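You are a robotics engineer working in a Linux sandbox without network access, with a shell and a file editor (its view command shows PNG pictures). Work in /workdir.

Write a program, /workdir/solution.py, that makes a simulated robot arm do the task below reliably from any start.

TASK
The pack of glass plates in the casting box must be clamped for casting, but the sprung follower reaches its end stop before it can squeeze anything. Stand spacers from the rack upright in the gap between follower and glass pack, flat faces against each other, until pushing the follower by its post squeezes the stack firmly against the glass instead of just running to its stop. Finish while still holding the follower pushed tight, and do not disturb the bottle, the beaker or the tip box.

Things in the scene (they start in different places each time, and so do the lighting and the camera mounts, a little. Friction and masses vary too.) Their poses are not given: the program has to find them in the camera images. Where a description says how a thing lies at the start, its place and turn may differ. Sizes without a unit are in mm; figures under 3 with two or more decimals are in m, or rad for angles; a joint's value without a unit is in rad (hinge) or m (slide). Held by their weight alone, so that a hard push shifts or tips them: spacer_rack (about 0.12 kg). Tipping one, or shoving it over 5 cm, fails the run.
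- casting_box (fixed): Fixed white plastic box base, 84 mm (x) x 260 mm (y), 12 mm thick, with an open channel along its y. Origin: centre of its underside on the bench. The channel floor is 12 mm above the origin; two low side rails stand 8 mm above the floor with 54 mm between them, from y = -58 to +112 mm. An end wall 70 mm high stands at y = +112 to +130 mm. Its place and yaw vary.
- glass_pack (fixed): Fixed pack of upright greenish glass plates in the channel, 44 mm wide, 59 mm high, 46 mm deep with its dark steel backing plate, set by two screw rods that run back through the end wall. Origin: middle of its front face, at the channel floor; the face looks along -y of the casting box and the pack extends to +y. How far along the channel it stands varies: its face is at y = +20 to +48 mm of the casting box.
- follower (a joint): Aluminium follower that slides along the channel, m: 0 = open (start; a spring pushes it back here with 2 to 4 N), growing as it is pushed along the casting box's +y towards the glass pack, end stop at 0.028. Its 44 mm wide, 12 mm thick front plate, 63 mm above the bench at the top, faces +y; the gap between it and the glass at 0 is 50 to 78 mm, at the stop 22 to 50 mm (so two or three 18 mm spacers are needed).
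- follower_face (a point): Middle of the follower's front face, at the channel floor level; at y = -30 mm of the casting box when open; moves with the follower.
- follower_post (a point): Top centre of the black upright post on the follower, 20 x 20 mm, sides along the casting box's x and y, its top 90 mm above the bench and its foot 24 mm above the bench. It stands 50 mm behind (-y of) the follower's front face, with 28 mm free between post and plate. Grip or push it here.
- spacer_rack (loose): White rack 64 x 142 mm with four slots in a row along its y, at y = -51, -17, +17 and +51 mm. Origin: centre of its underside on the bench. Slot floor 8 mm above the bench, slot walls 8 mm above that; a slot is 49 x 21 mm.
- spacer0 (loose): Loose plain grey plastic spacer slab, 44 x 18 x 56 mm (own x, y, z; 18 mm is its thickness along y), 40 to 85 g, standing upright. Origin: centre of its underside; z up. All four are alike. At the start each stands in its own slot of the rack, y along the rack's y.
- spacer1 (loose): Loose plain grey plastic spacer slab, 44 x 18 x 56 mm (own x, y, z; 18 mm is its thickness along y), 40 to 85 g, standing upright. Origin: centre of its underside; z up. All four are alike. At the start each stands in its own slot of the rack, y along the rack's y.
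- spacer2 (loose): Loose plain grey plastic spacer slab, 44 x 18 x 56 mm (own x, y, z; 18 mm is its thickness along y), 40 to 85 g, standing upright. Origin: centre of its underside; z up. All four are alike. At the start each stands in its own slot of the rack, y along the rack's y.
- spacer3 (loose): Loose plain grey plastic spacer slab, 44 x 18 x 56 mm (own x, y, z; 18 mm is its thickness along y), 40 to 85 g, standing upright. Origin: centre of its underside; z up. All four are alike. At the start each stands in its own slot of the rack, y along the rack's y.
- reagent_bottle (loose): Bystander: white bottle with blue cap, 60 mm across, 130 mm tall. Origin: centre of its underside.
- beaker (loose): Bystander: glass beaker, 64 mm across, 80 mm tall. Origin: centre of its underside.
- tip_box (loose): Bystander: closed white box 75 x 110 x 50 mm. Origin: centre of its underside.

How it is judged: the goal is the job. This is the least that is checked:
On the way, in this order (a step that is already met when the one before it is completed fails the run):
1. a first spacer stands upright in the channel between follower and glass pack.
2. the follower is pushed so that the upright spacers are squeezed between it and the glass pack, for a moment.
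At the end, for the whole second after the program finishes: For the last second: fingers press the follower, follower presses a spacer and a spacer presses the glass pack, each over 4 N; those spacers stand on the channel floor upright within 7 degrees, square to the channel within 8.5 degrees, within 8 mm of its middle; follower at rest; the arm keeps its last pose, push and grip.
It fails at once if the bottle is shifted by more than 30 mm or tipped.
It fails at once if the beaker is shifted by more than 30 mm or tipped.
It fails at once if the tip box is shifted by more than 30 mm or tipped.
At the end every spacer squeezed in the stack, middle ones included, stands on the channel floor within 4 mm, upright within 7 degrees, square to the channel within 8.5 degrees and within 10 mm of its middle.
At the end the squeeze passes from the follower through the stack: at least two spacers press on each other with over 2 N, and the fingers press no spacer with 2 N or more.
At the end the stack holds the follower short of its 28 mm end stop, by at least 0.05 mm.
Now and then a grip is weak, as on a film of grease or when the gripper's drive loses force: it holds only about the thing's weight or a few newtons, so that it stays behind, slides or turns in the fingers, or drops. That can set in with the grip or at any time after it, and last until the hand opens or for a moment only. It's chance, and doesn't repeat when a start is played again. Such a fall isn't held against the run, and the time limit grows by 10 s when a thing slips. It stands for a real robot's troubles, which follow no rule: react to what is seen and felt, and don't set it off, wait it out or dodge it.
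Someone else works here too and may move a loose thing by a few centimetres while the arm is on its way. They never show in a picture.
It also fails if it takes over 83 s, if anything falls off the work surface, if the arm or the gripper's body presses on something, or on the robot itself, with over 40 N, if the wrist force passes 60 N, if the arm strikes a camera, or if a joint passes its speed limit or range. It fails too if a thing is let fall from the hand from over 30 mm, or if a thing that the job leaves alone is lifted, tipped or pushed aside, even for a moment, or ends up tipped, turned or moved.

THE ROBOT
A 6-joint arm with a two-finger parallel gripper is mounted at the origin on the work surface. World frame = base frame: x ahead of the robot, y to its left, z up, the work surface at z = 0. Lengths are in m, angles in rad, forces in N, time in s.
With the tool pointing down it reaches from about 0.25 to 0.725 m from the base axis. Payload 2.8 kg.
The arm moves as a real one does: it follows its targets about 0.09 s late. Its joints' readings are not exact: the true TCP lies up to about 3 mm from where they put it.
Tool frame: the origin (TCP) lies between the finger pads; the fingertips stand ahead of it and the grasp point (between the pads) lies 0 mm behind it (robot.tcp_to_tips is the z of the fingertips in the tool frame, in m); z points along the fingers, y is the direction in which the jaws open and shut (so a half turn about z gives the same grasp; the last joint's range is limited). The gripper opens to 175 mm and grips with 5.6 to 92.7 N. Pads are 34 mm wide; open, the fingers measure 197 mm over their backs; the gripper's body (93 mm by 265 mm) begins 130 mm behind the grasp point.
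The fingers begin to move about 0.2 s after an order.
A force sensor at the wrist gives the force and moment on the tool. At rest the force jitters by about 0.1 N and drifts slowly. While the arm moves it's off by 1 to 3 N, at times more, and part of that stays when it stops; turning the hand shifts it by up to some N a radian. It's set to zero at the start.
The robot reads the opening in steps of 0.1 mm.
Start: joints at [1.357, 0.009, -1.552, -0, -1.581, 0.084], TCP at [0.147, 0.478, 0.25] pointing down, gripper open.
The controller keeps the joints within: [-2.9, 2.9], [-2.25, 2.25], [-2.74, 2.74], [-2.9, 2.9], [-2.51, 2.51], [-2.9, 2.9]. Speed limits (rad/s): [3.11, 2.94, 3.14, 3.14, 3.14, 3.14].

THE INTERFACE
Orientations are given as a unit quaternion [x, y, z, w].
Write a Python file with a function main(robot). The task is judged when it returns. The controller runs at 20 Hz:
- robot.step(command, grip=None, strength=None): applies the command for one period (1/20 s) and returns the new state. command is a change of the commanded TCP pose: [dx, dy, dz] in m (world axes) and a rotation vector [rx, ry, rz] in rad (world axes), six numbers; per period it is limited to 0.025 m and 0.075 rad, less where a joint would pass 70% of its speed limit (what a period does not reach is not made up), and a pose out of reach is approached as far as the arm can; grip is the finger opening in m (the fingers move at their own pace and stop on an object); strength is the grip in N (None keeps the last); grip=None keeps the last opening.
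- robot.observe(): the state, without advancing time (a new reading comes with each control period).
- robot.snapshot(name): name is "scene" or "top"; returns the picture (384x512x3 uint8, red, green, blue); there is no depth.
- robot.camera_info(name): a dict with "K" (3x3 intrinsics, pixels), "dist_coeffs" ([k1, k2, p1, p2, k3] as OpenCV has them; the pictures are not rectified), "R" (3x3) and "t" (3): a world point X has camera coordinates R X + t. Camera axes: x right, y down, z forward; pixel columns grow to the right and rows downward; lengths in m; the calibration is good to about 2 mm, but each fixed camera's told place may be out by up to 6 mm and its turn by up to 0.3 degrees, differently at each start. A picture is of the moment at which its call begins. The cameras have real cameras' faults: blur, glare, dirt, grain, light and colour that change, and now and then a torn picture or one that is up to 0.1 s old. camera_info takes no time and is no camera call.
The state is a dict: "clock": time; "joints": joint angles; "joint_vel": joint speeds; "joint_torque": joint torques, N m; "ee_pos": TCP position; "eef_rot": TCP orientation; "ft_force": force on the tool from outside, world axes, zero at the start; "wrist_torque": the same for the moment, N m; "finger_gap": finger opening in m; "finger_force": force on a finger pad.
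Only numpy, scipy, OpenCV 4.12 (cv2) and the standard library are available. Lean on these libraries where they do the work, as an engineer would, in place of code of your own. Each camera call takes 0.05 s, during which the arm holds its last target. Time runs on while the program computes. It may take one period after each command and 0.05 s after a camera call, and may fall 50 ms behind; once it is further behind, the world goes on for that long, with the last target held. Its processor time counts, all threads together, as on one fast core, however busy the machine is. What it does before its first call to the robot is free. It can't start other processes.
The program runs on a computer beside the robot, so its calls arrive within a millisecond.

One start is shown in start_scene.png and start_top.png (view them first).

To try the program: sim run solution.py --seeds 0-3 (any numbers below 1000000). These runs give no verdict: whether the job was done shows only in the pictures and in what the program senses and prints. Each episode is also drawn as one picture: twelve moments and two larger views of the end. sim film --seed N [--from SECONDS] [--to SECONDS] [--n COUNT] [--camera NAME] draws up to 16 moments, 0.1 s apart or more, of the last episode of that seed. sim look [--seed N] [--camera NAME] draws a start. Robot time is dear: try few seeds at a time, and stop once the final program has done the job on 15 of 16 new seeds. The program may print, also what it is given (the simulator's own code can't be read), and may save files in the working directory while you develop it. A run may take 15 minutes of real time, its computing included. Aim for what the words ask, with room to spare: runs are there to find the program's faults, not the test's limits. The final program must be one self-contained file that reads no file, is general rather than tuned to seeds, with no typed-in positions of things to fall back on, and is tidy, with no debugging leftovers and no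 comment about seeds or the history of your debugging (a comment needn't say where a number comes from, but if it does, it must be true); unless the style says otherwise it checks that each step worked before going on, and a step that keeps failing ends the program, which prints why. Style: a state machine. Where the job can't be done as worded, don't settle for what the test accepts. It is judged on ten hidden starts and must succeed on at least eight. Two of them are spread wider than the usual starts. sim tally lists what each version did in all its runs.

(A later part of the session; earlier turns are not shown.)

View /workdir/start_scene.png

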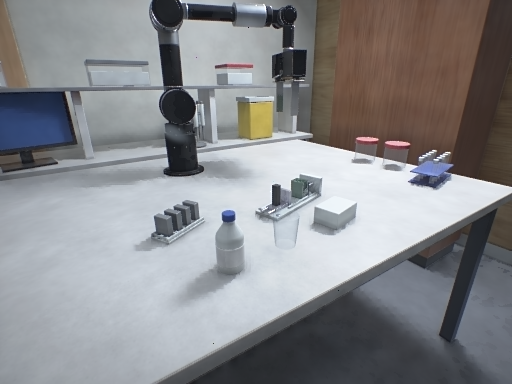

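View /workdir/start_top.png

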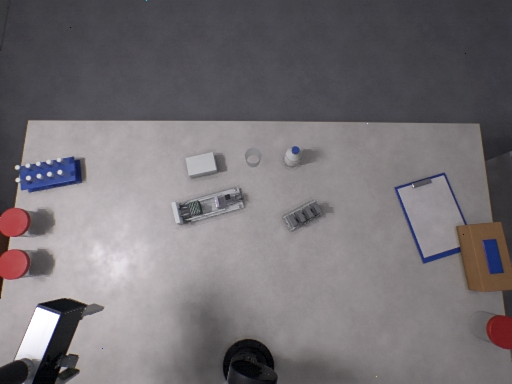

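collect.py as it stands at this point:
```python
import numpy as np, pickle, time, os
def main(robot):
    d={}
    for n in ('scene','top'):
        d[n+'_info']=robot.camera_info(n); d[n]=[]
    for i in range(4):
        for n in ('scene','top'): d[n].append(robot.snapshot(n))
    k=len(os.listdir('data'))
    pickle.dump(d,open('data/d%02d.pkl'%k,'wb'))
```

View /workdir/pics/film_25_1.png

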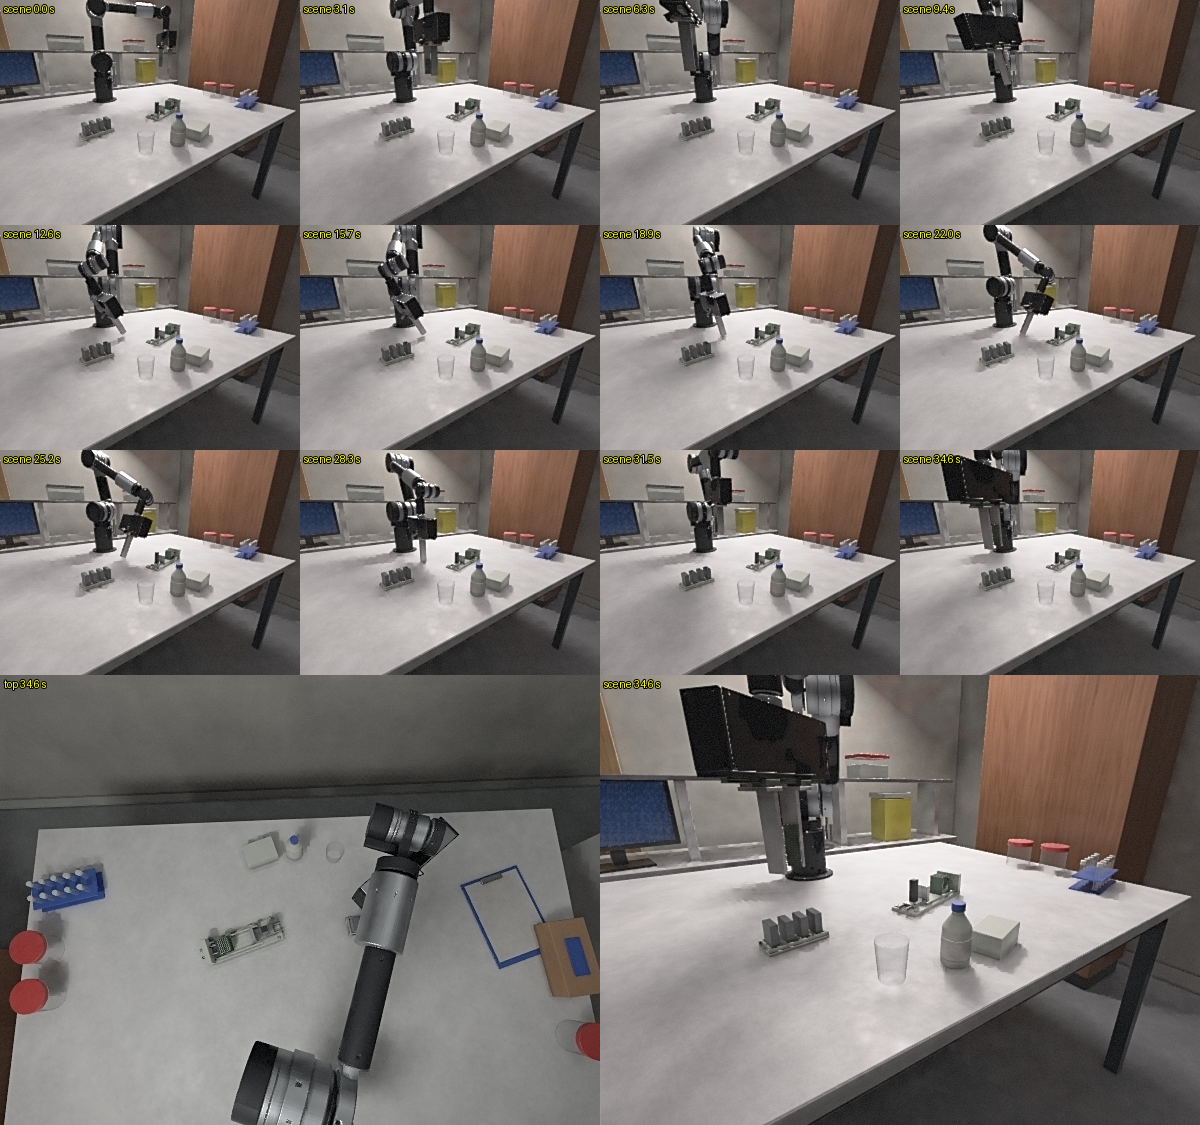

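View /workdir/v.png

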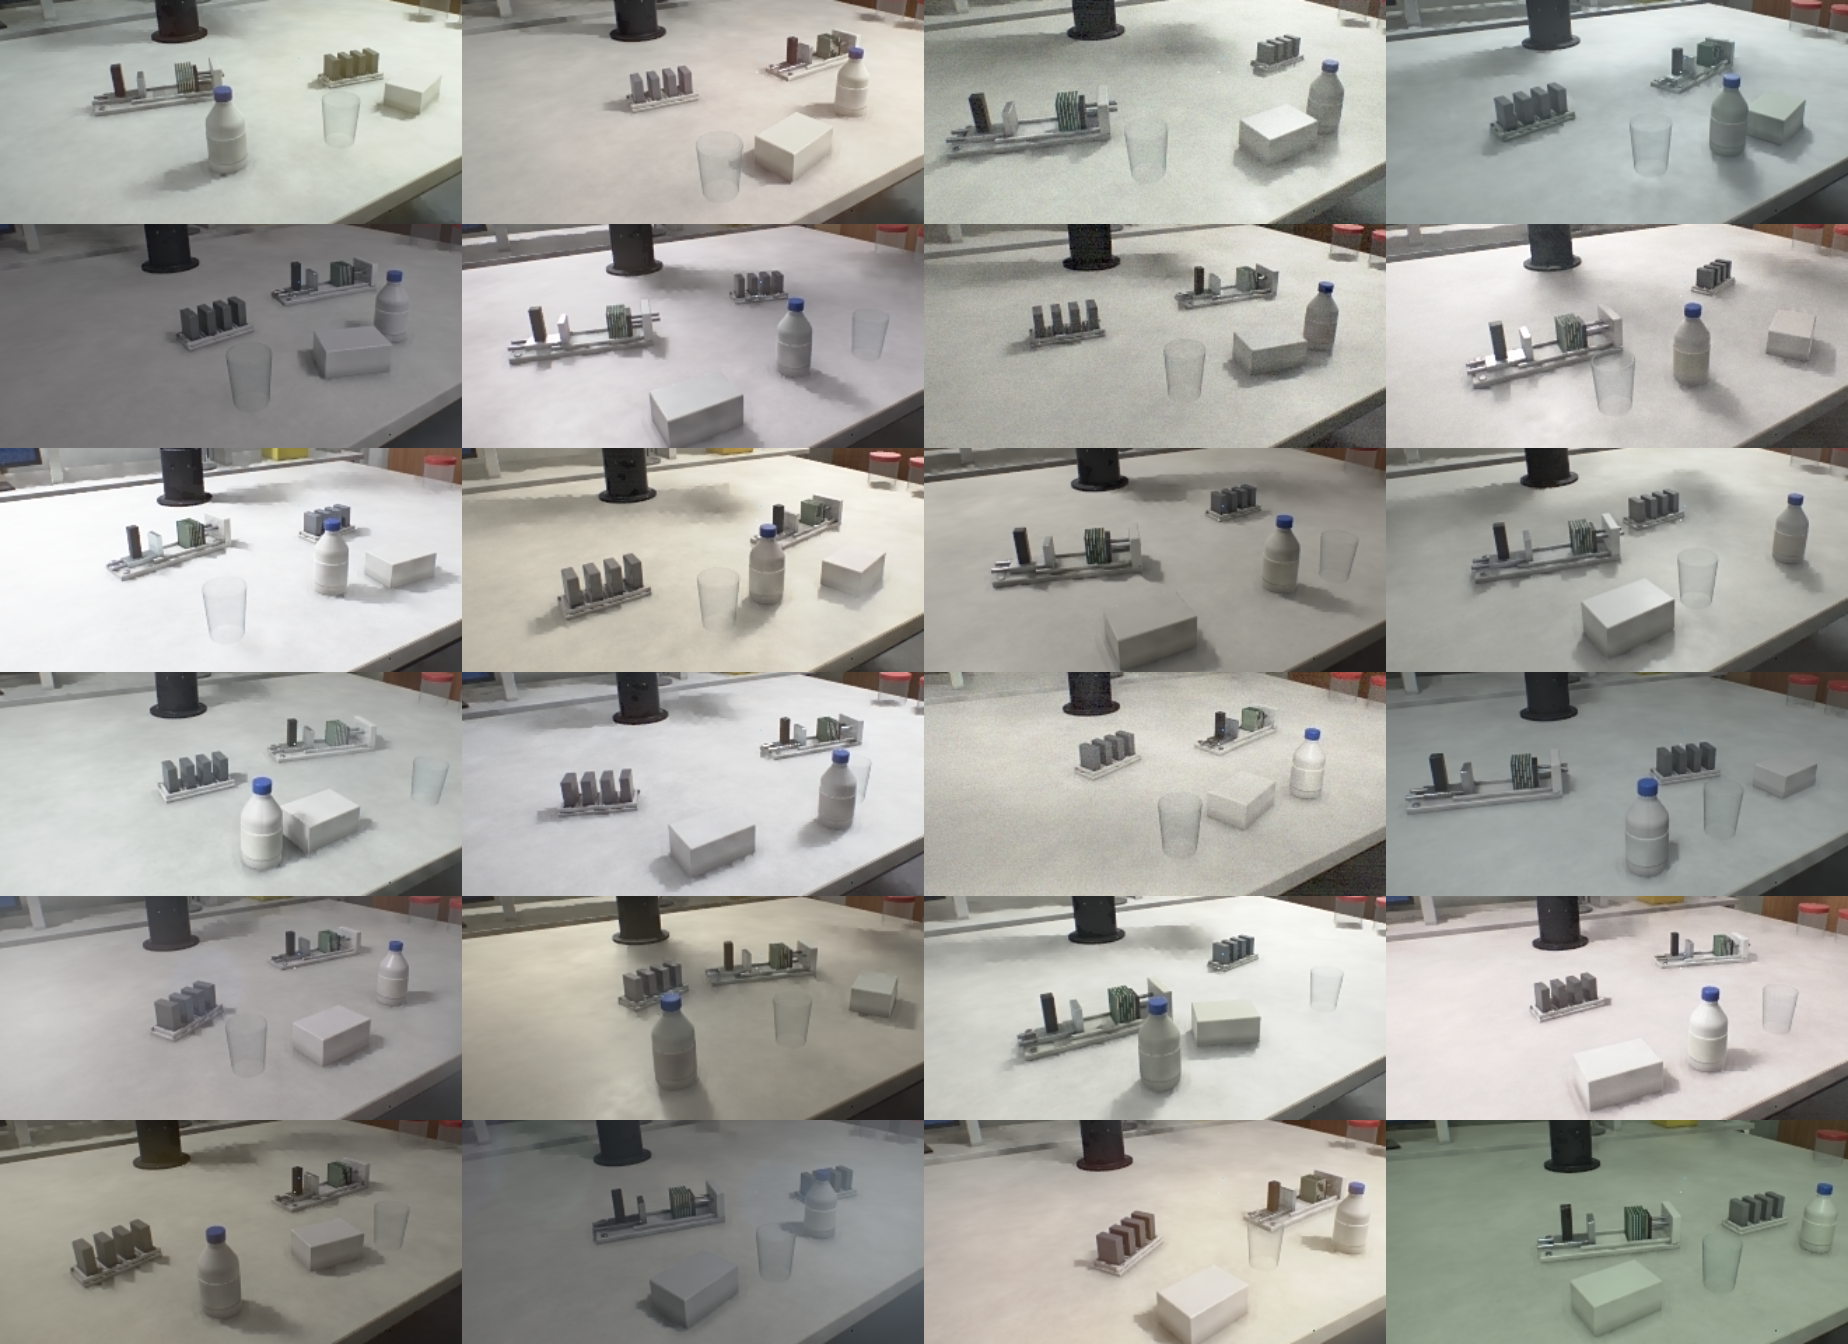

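```bash
cd /workdir; cat > vis.py <<'E'
import cv2
import numpy as np
from scipy.optimize import least_squares
from scipy.spatial.transform import Rotation

MM = 1e-3
cv2.setNumThreads(1)

def turn(yaw):
    c, s = np.cos(yaw), np.sin(yaw)
    return np.array([[c, -s, 0.0], [s, c, 0.0], [0.0, 0.0, 1.0]])

def place(pose, local):
    return np.asarray(local) @ turn(pose[2]).T + [pose[0], pose[1], 0.0]

def block(name, x, y, z):
    return name, np.array([x, y, z], float) * MM

def box_blocks(glass):
    g = glass / MM
    low = [block("base", (-42, 42), (-130, 130), (0, 12))]
    mid = [block("rail", (-35, -27), (-58, 112), (12, 20)), block("rail", (27, 35), (-58, 112), (12, 20)),
           block("carriage", (-22, 22), (-100, -42), (12, 24))]
    top = [block("post", (-10, 10), (-90, -70), (24, 90)), block("plate", (-22, 22), (-42, -30), (12, 63)),
           block("glass", (-22, 22), (g, g + 40), (12, 71)), block("steel", (-22, 22), (g + 40, g + 46), (12, 71)),
           block("wall", (-42, 42), (112, 130), (12, 70))]
    return [low, mid + [block("well", (-27, 27), (g + 46, 112), (12, 13))], top]

SLOTS = np.array([-51, -17, 17, 51]) * MM
def rack_blocks(ys):
    return [[block("rack", (-32, 32), (-71, 71), (0, 16))], [block("well", (-24, 24), (-61, 61), (16, 16))],
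            [block("spacer", (-22, 22), (y / MM - 9, y / MM + 9), (16, 64)) for y in ys]]

CORNERS = np.array([[i, j, k] for i in (0, 1) for j in (0, 1) for k in (0, 1)])
FACES = {(0, 0): [0, 1, 3, 2], (0, 1): [4, 5, 7, 6], (1, 0): [0, 1, 5, 4], (1, 1): [2, 3, 7, 6], (2, 1): [1, 3, 7, 5]}

class Camera:
    def __init__(self, info):
        self.K, self.dist = np.array(info["K"]), np.array(info["dist_coeffs"])
        self.R, self.t = np.array(info["R"]), np.array(info["t"])
        self.rvec = cv2.Rodrigues(self.R)[0]
        self.centre = -self.R.T @ self.t
        self.shift = np.zeros(2)
    def project(self, points):
        points = np.asarray(points, float).reshape(-1, 3)
        return cv2.projectPoints(points, self.rvec, self.t, self.K, self.dist)[0][:, 0] + self.shift
    def lift(self, pixel, z):
        ray = cv2.undistortPoints((np.asarray(pixel, float) - self.shift).reshape(1, 1, 2), self.K, self.dist)[0, 0]
        ray = self.R.T @ np.r_[ray, 1.0]
        return self.centre + ray * (z - self.centre[2]) / ray[2]

def corners(blocks):
    return np.array([b[[0, 1, 2], CORNERS] for _, b in blocks])

class Window:
    SUB = 4
    def __init__(self, camera, image, pose, layers, margin=5, hidden=None):
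        self.camera = camera
        px = camera.project(place(pose, corners(sum(layers, [])).reshape(-1, 3)))
        self.origin = np.maximum(px.min(0).astype(int) - margin, 0)
        x1, y1 = np.minimum(px.max(0).astype(int) + margin + 2, image.shape[1::-1])
        crop = np.s_[self.origin[1]:y1, self.origin[0]:x1]
        patch = cv2.GaussianBlur(image[crop], (0, 0), 0.6)
        self.h, self.w = patch.shape[:2]
        mask = np.zeros((self.h, self.w), np.uint8)
        cv2.fillConvexPoly(mask, cv2.convexHull(np.round(px - self.origin).astype(np.int32)), 1)
        mask = cv2.dilate(mask, cv2.getStructuringElement(cv2.MORPH_ELLIPSE, (2 * margin + 1,) * 2)) > 0
        if hidden is not None:
            mask &= ~hidden[crop]
        self.mask = mask.ravel()
        self.data = (patch / np.percentile(patch, 75, axis=(0, 1))).reshape(-1, 3)[self.mask]
        v, u = np.mgrid[:self.h, :self.w]
        self.ramp = np.c_[u.ravel() / self.w - 0.5, v.ravel() / self.h - 0.5][self.mask].astype(np.float32)
        v, u = np.mgrid[:self.h * self.SUB, :self.w * self.SUB] // self.SUB
        self.cell = (v * self.w + u).ravel()
        self.names = {}
    def label(self, key):
        return self.names.setdefault(key, len(self.names) + 1)
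    def cover(self, pose, layers, light=None):
        eye = (self.camera.centre - [pose[0], pose[1], 0]) @ turn(pose[2])
        blocks = [b for layer in layers for b in sorted(layer, key=lambda b: -abs(b[1][1].mean() - eye[1]))]
        world = place(pose, corners(blocks).reshape(-1, 3))
        def fine(points):
            px = (self.camera.project(points) - self.origin + 0.5) * self.SUB - 0.5
            return np.round(px * 16).astype(np.int32).reshape(-1, 8, 2)
        canvas = np.zeros((self.h * self.SUB, self.w * self.SUB), np.uint8)
        if light is not None:
            for outline in fine(world + world[:, 2:] * [light[0], light[1], -1]):
                cv2.fillConvexPoly(canvas, cv2.convexHull(outline), self.label("shadow"), shift=4)
        for (name, b), px in zip(blocks, fine(world)):
            for (axis, side), quad in FACES.items():
                if (eye[axis] > b[axis, 1]) if side else (eye[axis] < b[axis, 0]):
                    cv2.fillConvexPoly(canvas, px[quad], self.label((name, axis, side)), shift=4)
        n = len(self.names) + 1
        cover = np.bincount(self.cell * n + canvas.ravel(), minlength=self.h * self.w * n).astype(np.float32)
        cover = cv2.GaussianBlur(cover.reshape(self.h, self.w, n), (5, 5), 0.8) / self.SUB ** 2
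        return cover.reshape(-1, n)[self.mask]
    def residual(self, pose, layers, light=None):
        cover = self.cover(pose, layers, light)
        A = np.c_[cover, self.ramp * cover[:, :1]]
        self.colours = np.linalg.solve(A.T @ A + 1e-3 * np.eye(A.shape[1]), A.T @ self.data)
        return (A @ self.colours - self.data).ravel()

def refine(residual, start, steps, rounds=10):
    start, steps = np.asarray(start, float), np.asarray(steps, float)
    f = lambda u: residual(start + u * steps)
    jac = lambda u: np.column_stack([f(u + e / 2) - f(u - e / 2) for e in np.eye(len(u))])
    fit = least_squares(f, np.zeros(len(start)), jac, loss="soft_l1", f_scale=0.08, max_nfev=rounds, xtol=0.01, ftol=1e-3)
    return start + fit.x * steps, fit.cost / len(fit.fun)

CELL = 4 * MM
AREA = (0.15, 0.80, -0.55, 0.55)
def plan_view(camera, image, z):
    xs, ys = np.arange(AREA[0], AREA[1], CELL), np.arange(AREA[2], AREA[3], CELL)
    step = 8
    gx, gy = np.meshgrid(xs, ys, indexing="ij")
    px = camera.project(np.dstack([gx, gy, np.full_like(gx, z)])).reshape(*gx.shape, 2).astype(np.float32)
    grey = cv2.remap(image.mean(2), px, None, cv2.INTER_LINEAR, borderMode=cv2.BORDER_REPLICATE)
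    bench = cv2.medianBlur(np.clip(grey, 0, 255).astype(np.uint8), 51)
    return np.clip(grey / np.maximum(bench, 1), 0, 1.1).astype(np.float32)

def search(plan, patches, size, yaws, keep=3):
    half = int(size / CELL)
    found = []
    for yaw in yaws:
        big = np.ones((8 * half + 4,) * 2, np.float32)
        for (x0, x1), (y0, y1), shade in patches:
            quad = np.array([[x0, y0], [x1, y0], [x1, y1], [x0, y1]]) * MM @ turn(yaw)[:2, :2].T
            cv2.fillConvexPoly(big, np.round(quad[:, ::-1] / CELL * 4 + 4 * half + 1.5).astype(np.int32), shade)
        template = cv2.resize(big, (2 * half + 1,) * 2, interpolation=cv2.INTER_AREA)
        _, score, _, (j, i) = cv2.minMaxLoc(cv2.matchTemplate(plan, template, cv2.TM_CCOEFF_NORMED))
        found.append((score, np.array([AREA[0] + (i + half) * CELL, AREA[2] + (j + half) * CELL, yaw])))
    return max(found, key=lambda f: f[0])

BOX_LOOK = [((-42, 42), (-130, 130), 0.8), ((-22, 22), (-100, -42), 0.65), ((-12, 12), (-92, -68), 0.25),
            ((-24, 24), (34, 108), 0.4), ((-42, 42), (112, 130), 1.0), ((-22, 22), (-30, 25), 0.9)]
RACK_LOOK = [((-32, 32), (-71, 71), 0.8), ((-24, 24), (-62, 62), 0.45)]
E
cat > t1.py <<'E'
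from vis import *
import pickle,time,glob
np.set_printoptions(precision=1,suppress=True,linewidth=200)
tiles=[];res=[]
def show(w,r):
    a=np.ones((w.h*w.w,3));b=a.copy();a[w.mask]=w.data;b[w.mask]=w.data+r.reshape(-1,3)
    o=np.vstack([a.reshape(w.h,w.w,3),b.reshape(w.h,w.w,3)])
    o=cv2.resize(o,None,fx=3,fy=3,interpolation=cv2.INTER_CUBIC); c=np.ones((330,330 if w.w>62 else 190,3));c[:o.shape[0],:o.shape[1]]=o[:330,:c.shape[1]]; return np.clip(c*200,0,255).astype(np.uint8)
for k in range(24):
    d=pickle.load(open('data/d%02d.pkl'%k,'rb'))
    cams={n:Camera(d[n+'_info']) for n in('top','scene')}
    im={n:np.median(np.array(d[n][:3],np.float32),0) for n in cams}
    t=time.process_time()
    plan=plan_view(cams['top'],im['top'],0.045)
    sb,b=search(plan,BOX_LOOK,0.14,np.radians(np.arange(-180,180,6)))
    sr,r=search(plan,RACK_LOOK,0.09,np.radians(np.arange(-90,90,6)))
    t1=time.process_time()
    B={};Rk={};row=[]
    pb=np.r_[b,0.034];pr=r
    for n in cams:
        for rep in range(2):
            w=Window(cams[n],im[n],pb,box_blocks(pb[3]))
            pb,cb=refine(lambda p:w.residual(p,box_blocks(p[3])),pb,[.002,.002,.02,.002])
        B[n]=pb; row.append(show(w,w.residual(pb,box_blocks(pb[3]))))
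        for rep in range(2):
            w=Window(cams[n],im[n],pr,rack_blocks(SLOTS))
            pr,cr=refine(lambda p:w.residual(p,rack_blocks(SLOTS)),pr,[.002,.002,.03])
        Rk[n]=pr; row.append(show(w,w.residual(pr,rack_blocks(SLOTS))))
    u=np.array([1e3,1e3,57.3,1e3])
    print(k,'%.2f %.2f'%(sb,sr),B['top']*u,Rk['top']*u[:3],'dB',(B['scene']-B['top'])*u,'dR',(Rk['scene']-Rk['top'])*u[:3],'t %.2f %.2f'%(t1-t,time.process_time()-t1))
    res.append((B,Rk)); row=np.hstack(row); c=np.zeros((330,1050,3),np.uint8); c[:,:row.shape[1]]=row[:,:1050]; tiles.append(c)
pickle.dump(res,open('res.pkl','wb'))
cv2.imwrite('v.png',np.vstack([np.hstack(tiles[i:i+2]) for i in range(0,10,2)])[:,:,::-1])
E
OMP_NUM_THREADS=1 python3 t1.py
```

View /workdir/v.png

```text
0 0.86 0.88 [ 463.2 -197.9  -17.4   33.5] [612.6 201.6 -12.5] dB [0.1 0.4 1.6 0.5] dR [-1.9  3.6  3.6] t 0.22 0.49
1 0.73 0.84 [525.4 269.7   0.6  35.8] [ 511.2 -148.   -11.3] dB [-6.4  0.8 -4.  23.4] dR [18.1 14.1  1. ] t 0.14 0.56
2 0.77 0.84 [ 576.2 -307.8  -18.8   34.2] [533.1 310.4   6.7] dB [-21.8   1.1  -0.3   9. ] dR [-20.    9.9   1.4] t 0.22 0.90
3 0.81 0.88 [502.2 200.6  17.8  43.9] [ 544.  -220.     9.2] dB [ 10.7 -12.4   0.1  -6.1] dR [ 14.4 -13.7   0.4] t 0.15 0.60
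4 0.74 0.81 [496.7 217.2 -12.1  28.2] [ 559.9 -119.3    2.3] dB [ 7.4  4.9 -0.3  0.9] dR [ 4.2  5.1 -2.4] t 0.14 0.58
5 0.70 0.88 [ 490.1 -263.   -17.7   46.3] [456.  179.  -18.6] dB [-14.6   2.8   1.7  -0. ] dR [-9.3  4.5 -0.7] t 0.15 0.61
6 0.80 0.91 [482.  189.3  -8.4  34.9] [ 489.4 -227.9  -10.1] dB [-3.8 -2.9 -1.2  4.6] dR [ 1.4  2.1 -1.4] t 0.15 0.50
7 0.80 0.89 [ 594.  -229.1    0.    31.1] [469.8 286.9  20.8] dB [-3.1  9.8 -4.3 -7.3] dR [-1.8 -1.6  3.2] t 0.17 0.60
8 0.75 0.85 [ 468.  -182.4   12.4   27.9] [542.7 194.    2.6] dB [10.8 -3.8 -2.3 -1.1] dR [  5.9 -16.8   9.5] t 0.17 0.70
9 0.80 0.89 [572.2 239.   10.5  32.8] [ 630.9 -260.5    0.8] dB [-12.6  -0.7   0.6   6.7] dR [-9.4 12.2 -1.5] t 0.18 0.73
10 0.80 0.88 [ 534.8 -234.2  -16.7   28.5] [451.5 211.6   5.4] dB [-1.2 -2.1 -2.5  0.5] dR [-1.4 -9.3  2.9] t 0.17 0.77
11 0.75 0.90 [ 558.  -193.4  -13.7   37.5] [492.6  83.7   5.2] dB [-1.4  5.  -0.5  5.1] dR [-2.8 10.5  0.9] t 0.18 0.76
12 0.77 0.88 [508.8 197.4 -13.5  20.2] [ 545.5 -136.9   -0.9] dB [ 24.2 -14.8  -1.2  -2.2] dR [ 18.2 -14.   -2.5] t 0.16 0.78
13 0.73 0.90 [540.8 279.8 -10.4  25.5] [ 556.6 -267.9  -22.5] dB [-0.6 -9.6  0.5  4.3] dR [-2.6  0.9  0.9] t 0.21 0.59
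14 0.76 0.86 [467.6 234.3  16.   43.3] [ 460.6 -118.5   22.6] dB [10.7 -1.1  1.4  5.4] dR [15.6 -6.5  0.8] t 0.16 0.54
15 0.70 0.87 [ 501.  -288.9  -17.4   43.7] [619.2  84.7 -10.8] dB [ 9.1 -3.   1.8 -5.1] dR [  9.9 -10.6  -1.3] t 0.15 0.89
16 0.81 0.88 [410.7 269.3  -6.4  28.6] [ 571.1 -154.6   25.3] dB [18.3  2.4  0.1 -3.2] dR [ 18.8 -12.    2.5] t 0.18 0.63
17 0.79 0.82 [508.5 129.9 -18.4  30.7] [ 494.6 -126.8   18.1] dB [ 5.  -4.3  1.   0.1] dR [ 6.2 -8.1  4.6] t 0.16 0.58
18 0.83 0.91 [ 603.2 -208.3   -7.1   18.2] [451.1 206.9  11.5] dB [11.9 -8.6  1.9 10. ] dR [9.9 4.4 2.2] t 0.18 0.66
19 0.82 0.88 [400.  306.1 -17.8  29.8] [ 512.1 -136.7    3.8] dB [-8.  -7.6  0.8  7.4] dR [ -4.1 -20.2  -0.9] t 0.16 0.64
20 0.81 0.89 [545.5 215.2  -0.1  41.1] [ 579.3 -294.7    9.8] dB [ 5.6 -3.7  1.3  1.3] dR [ 0.5  1.2 -0.9] t 0.18 0.50
21 0.82 0.85 [ 524.  -108.5  -15.9   28.2] [636.9 276.9 -12.7] dB [-6.1 -4.8 -0.2 -0.8] dR [-11.2   1.2   3. ] t 0.21 0.85
22 0.65 0.80 [628.9 245.7   6.3  37. ] [ 606.6 -163.1   32.1] dB [3.7 3.2 1.  2.4] dR [6.2 5.9 0.2] t 0.20 0.95
23 0.64 0.84 [ 565.3 -113.5  -18.6   30.5] [636.2 209.8   0.8] dB [ 1.4  4.4 -0.8 -3. ] dR [14.1 -4.1 -1. ] t 0.20 0.61
```

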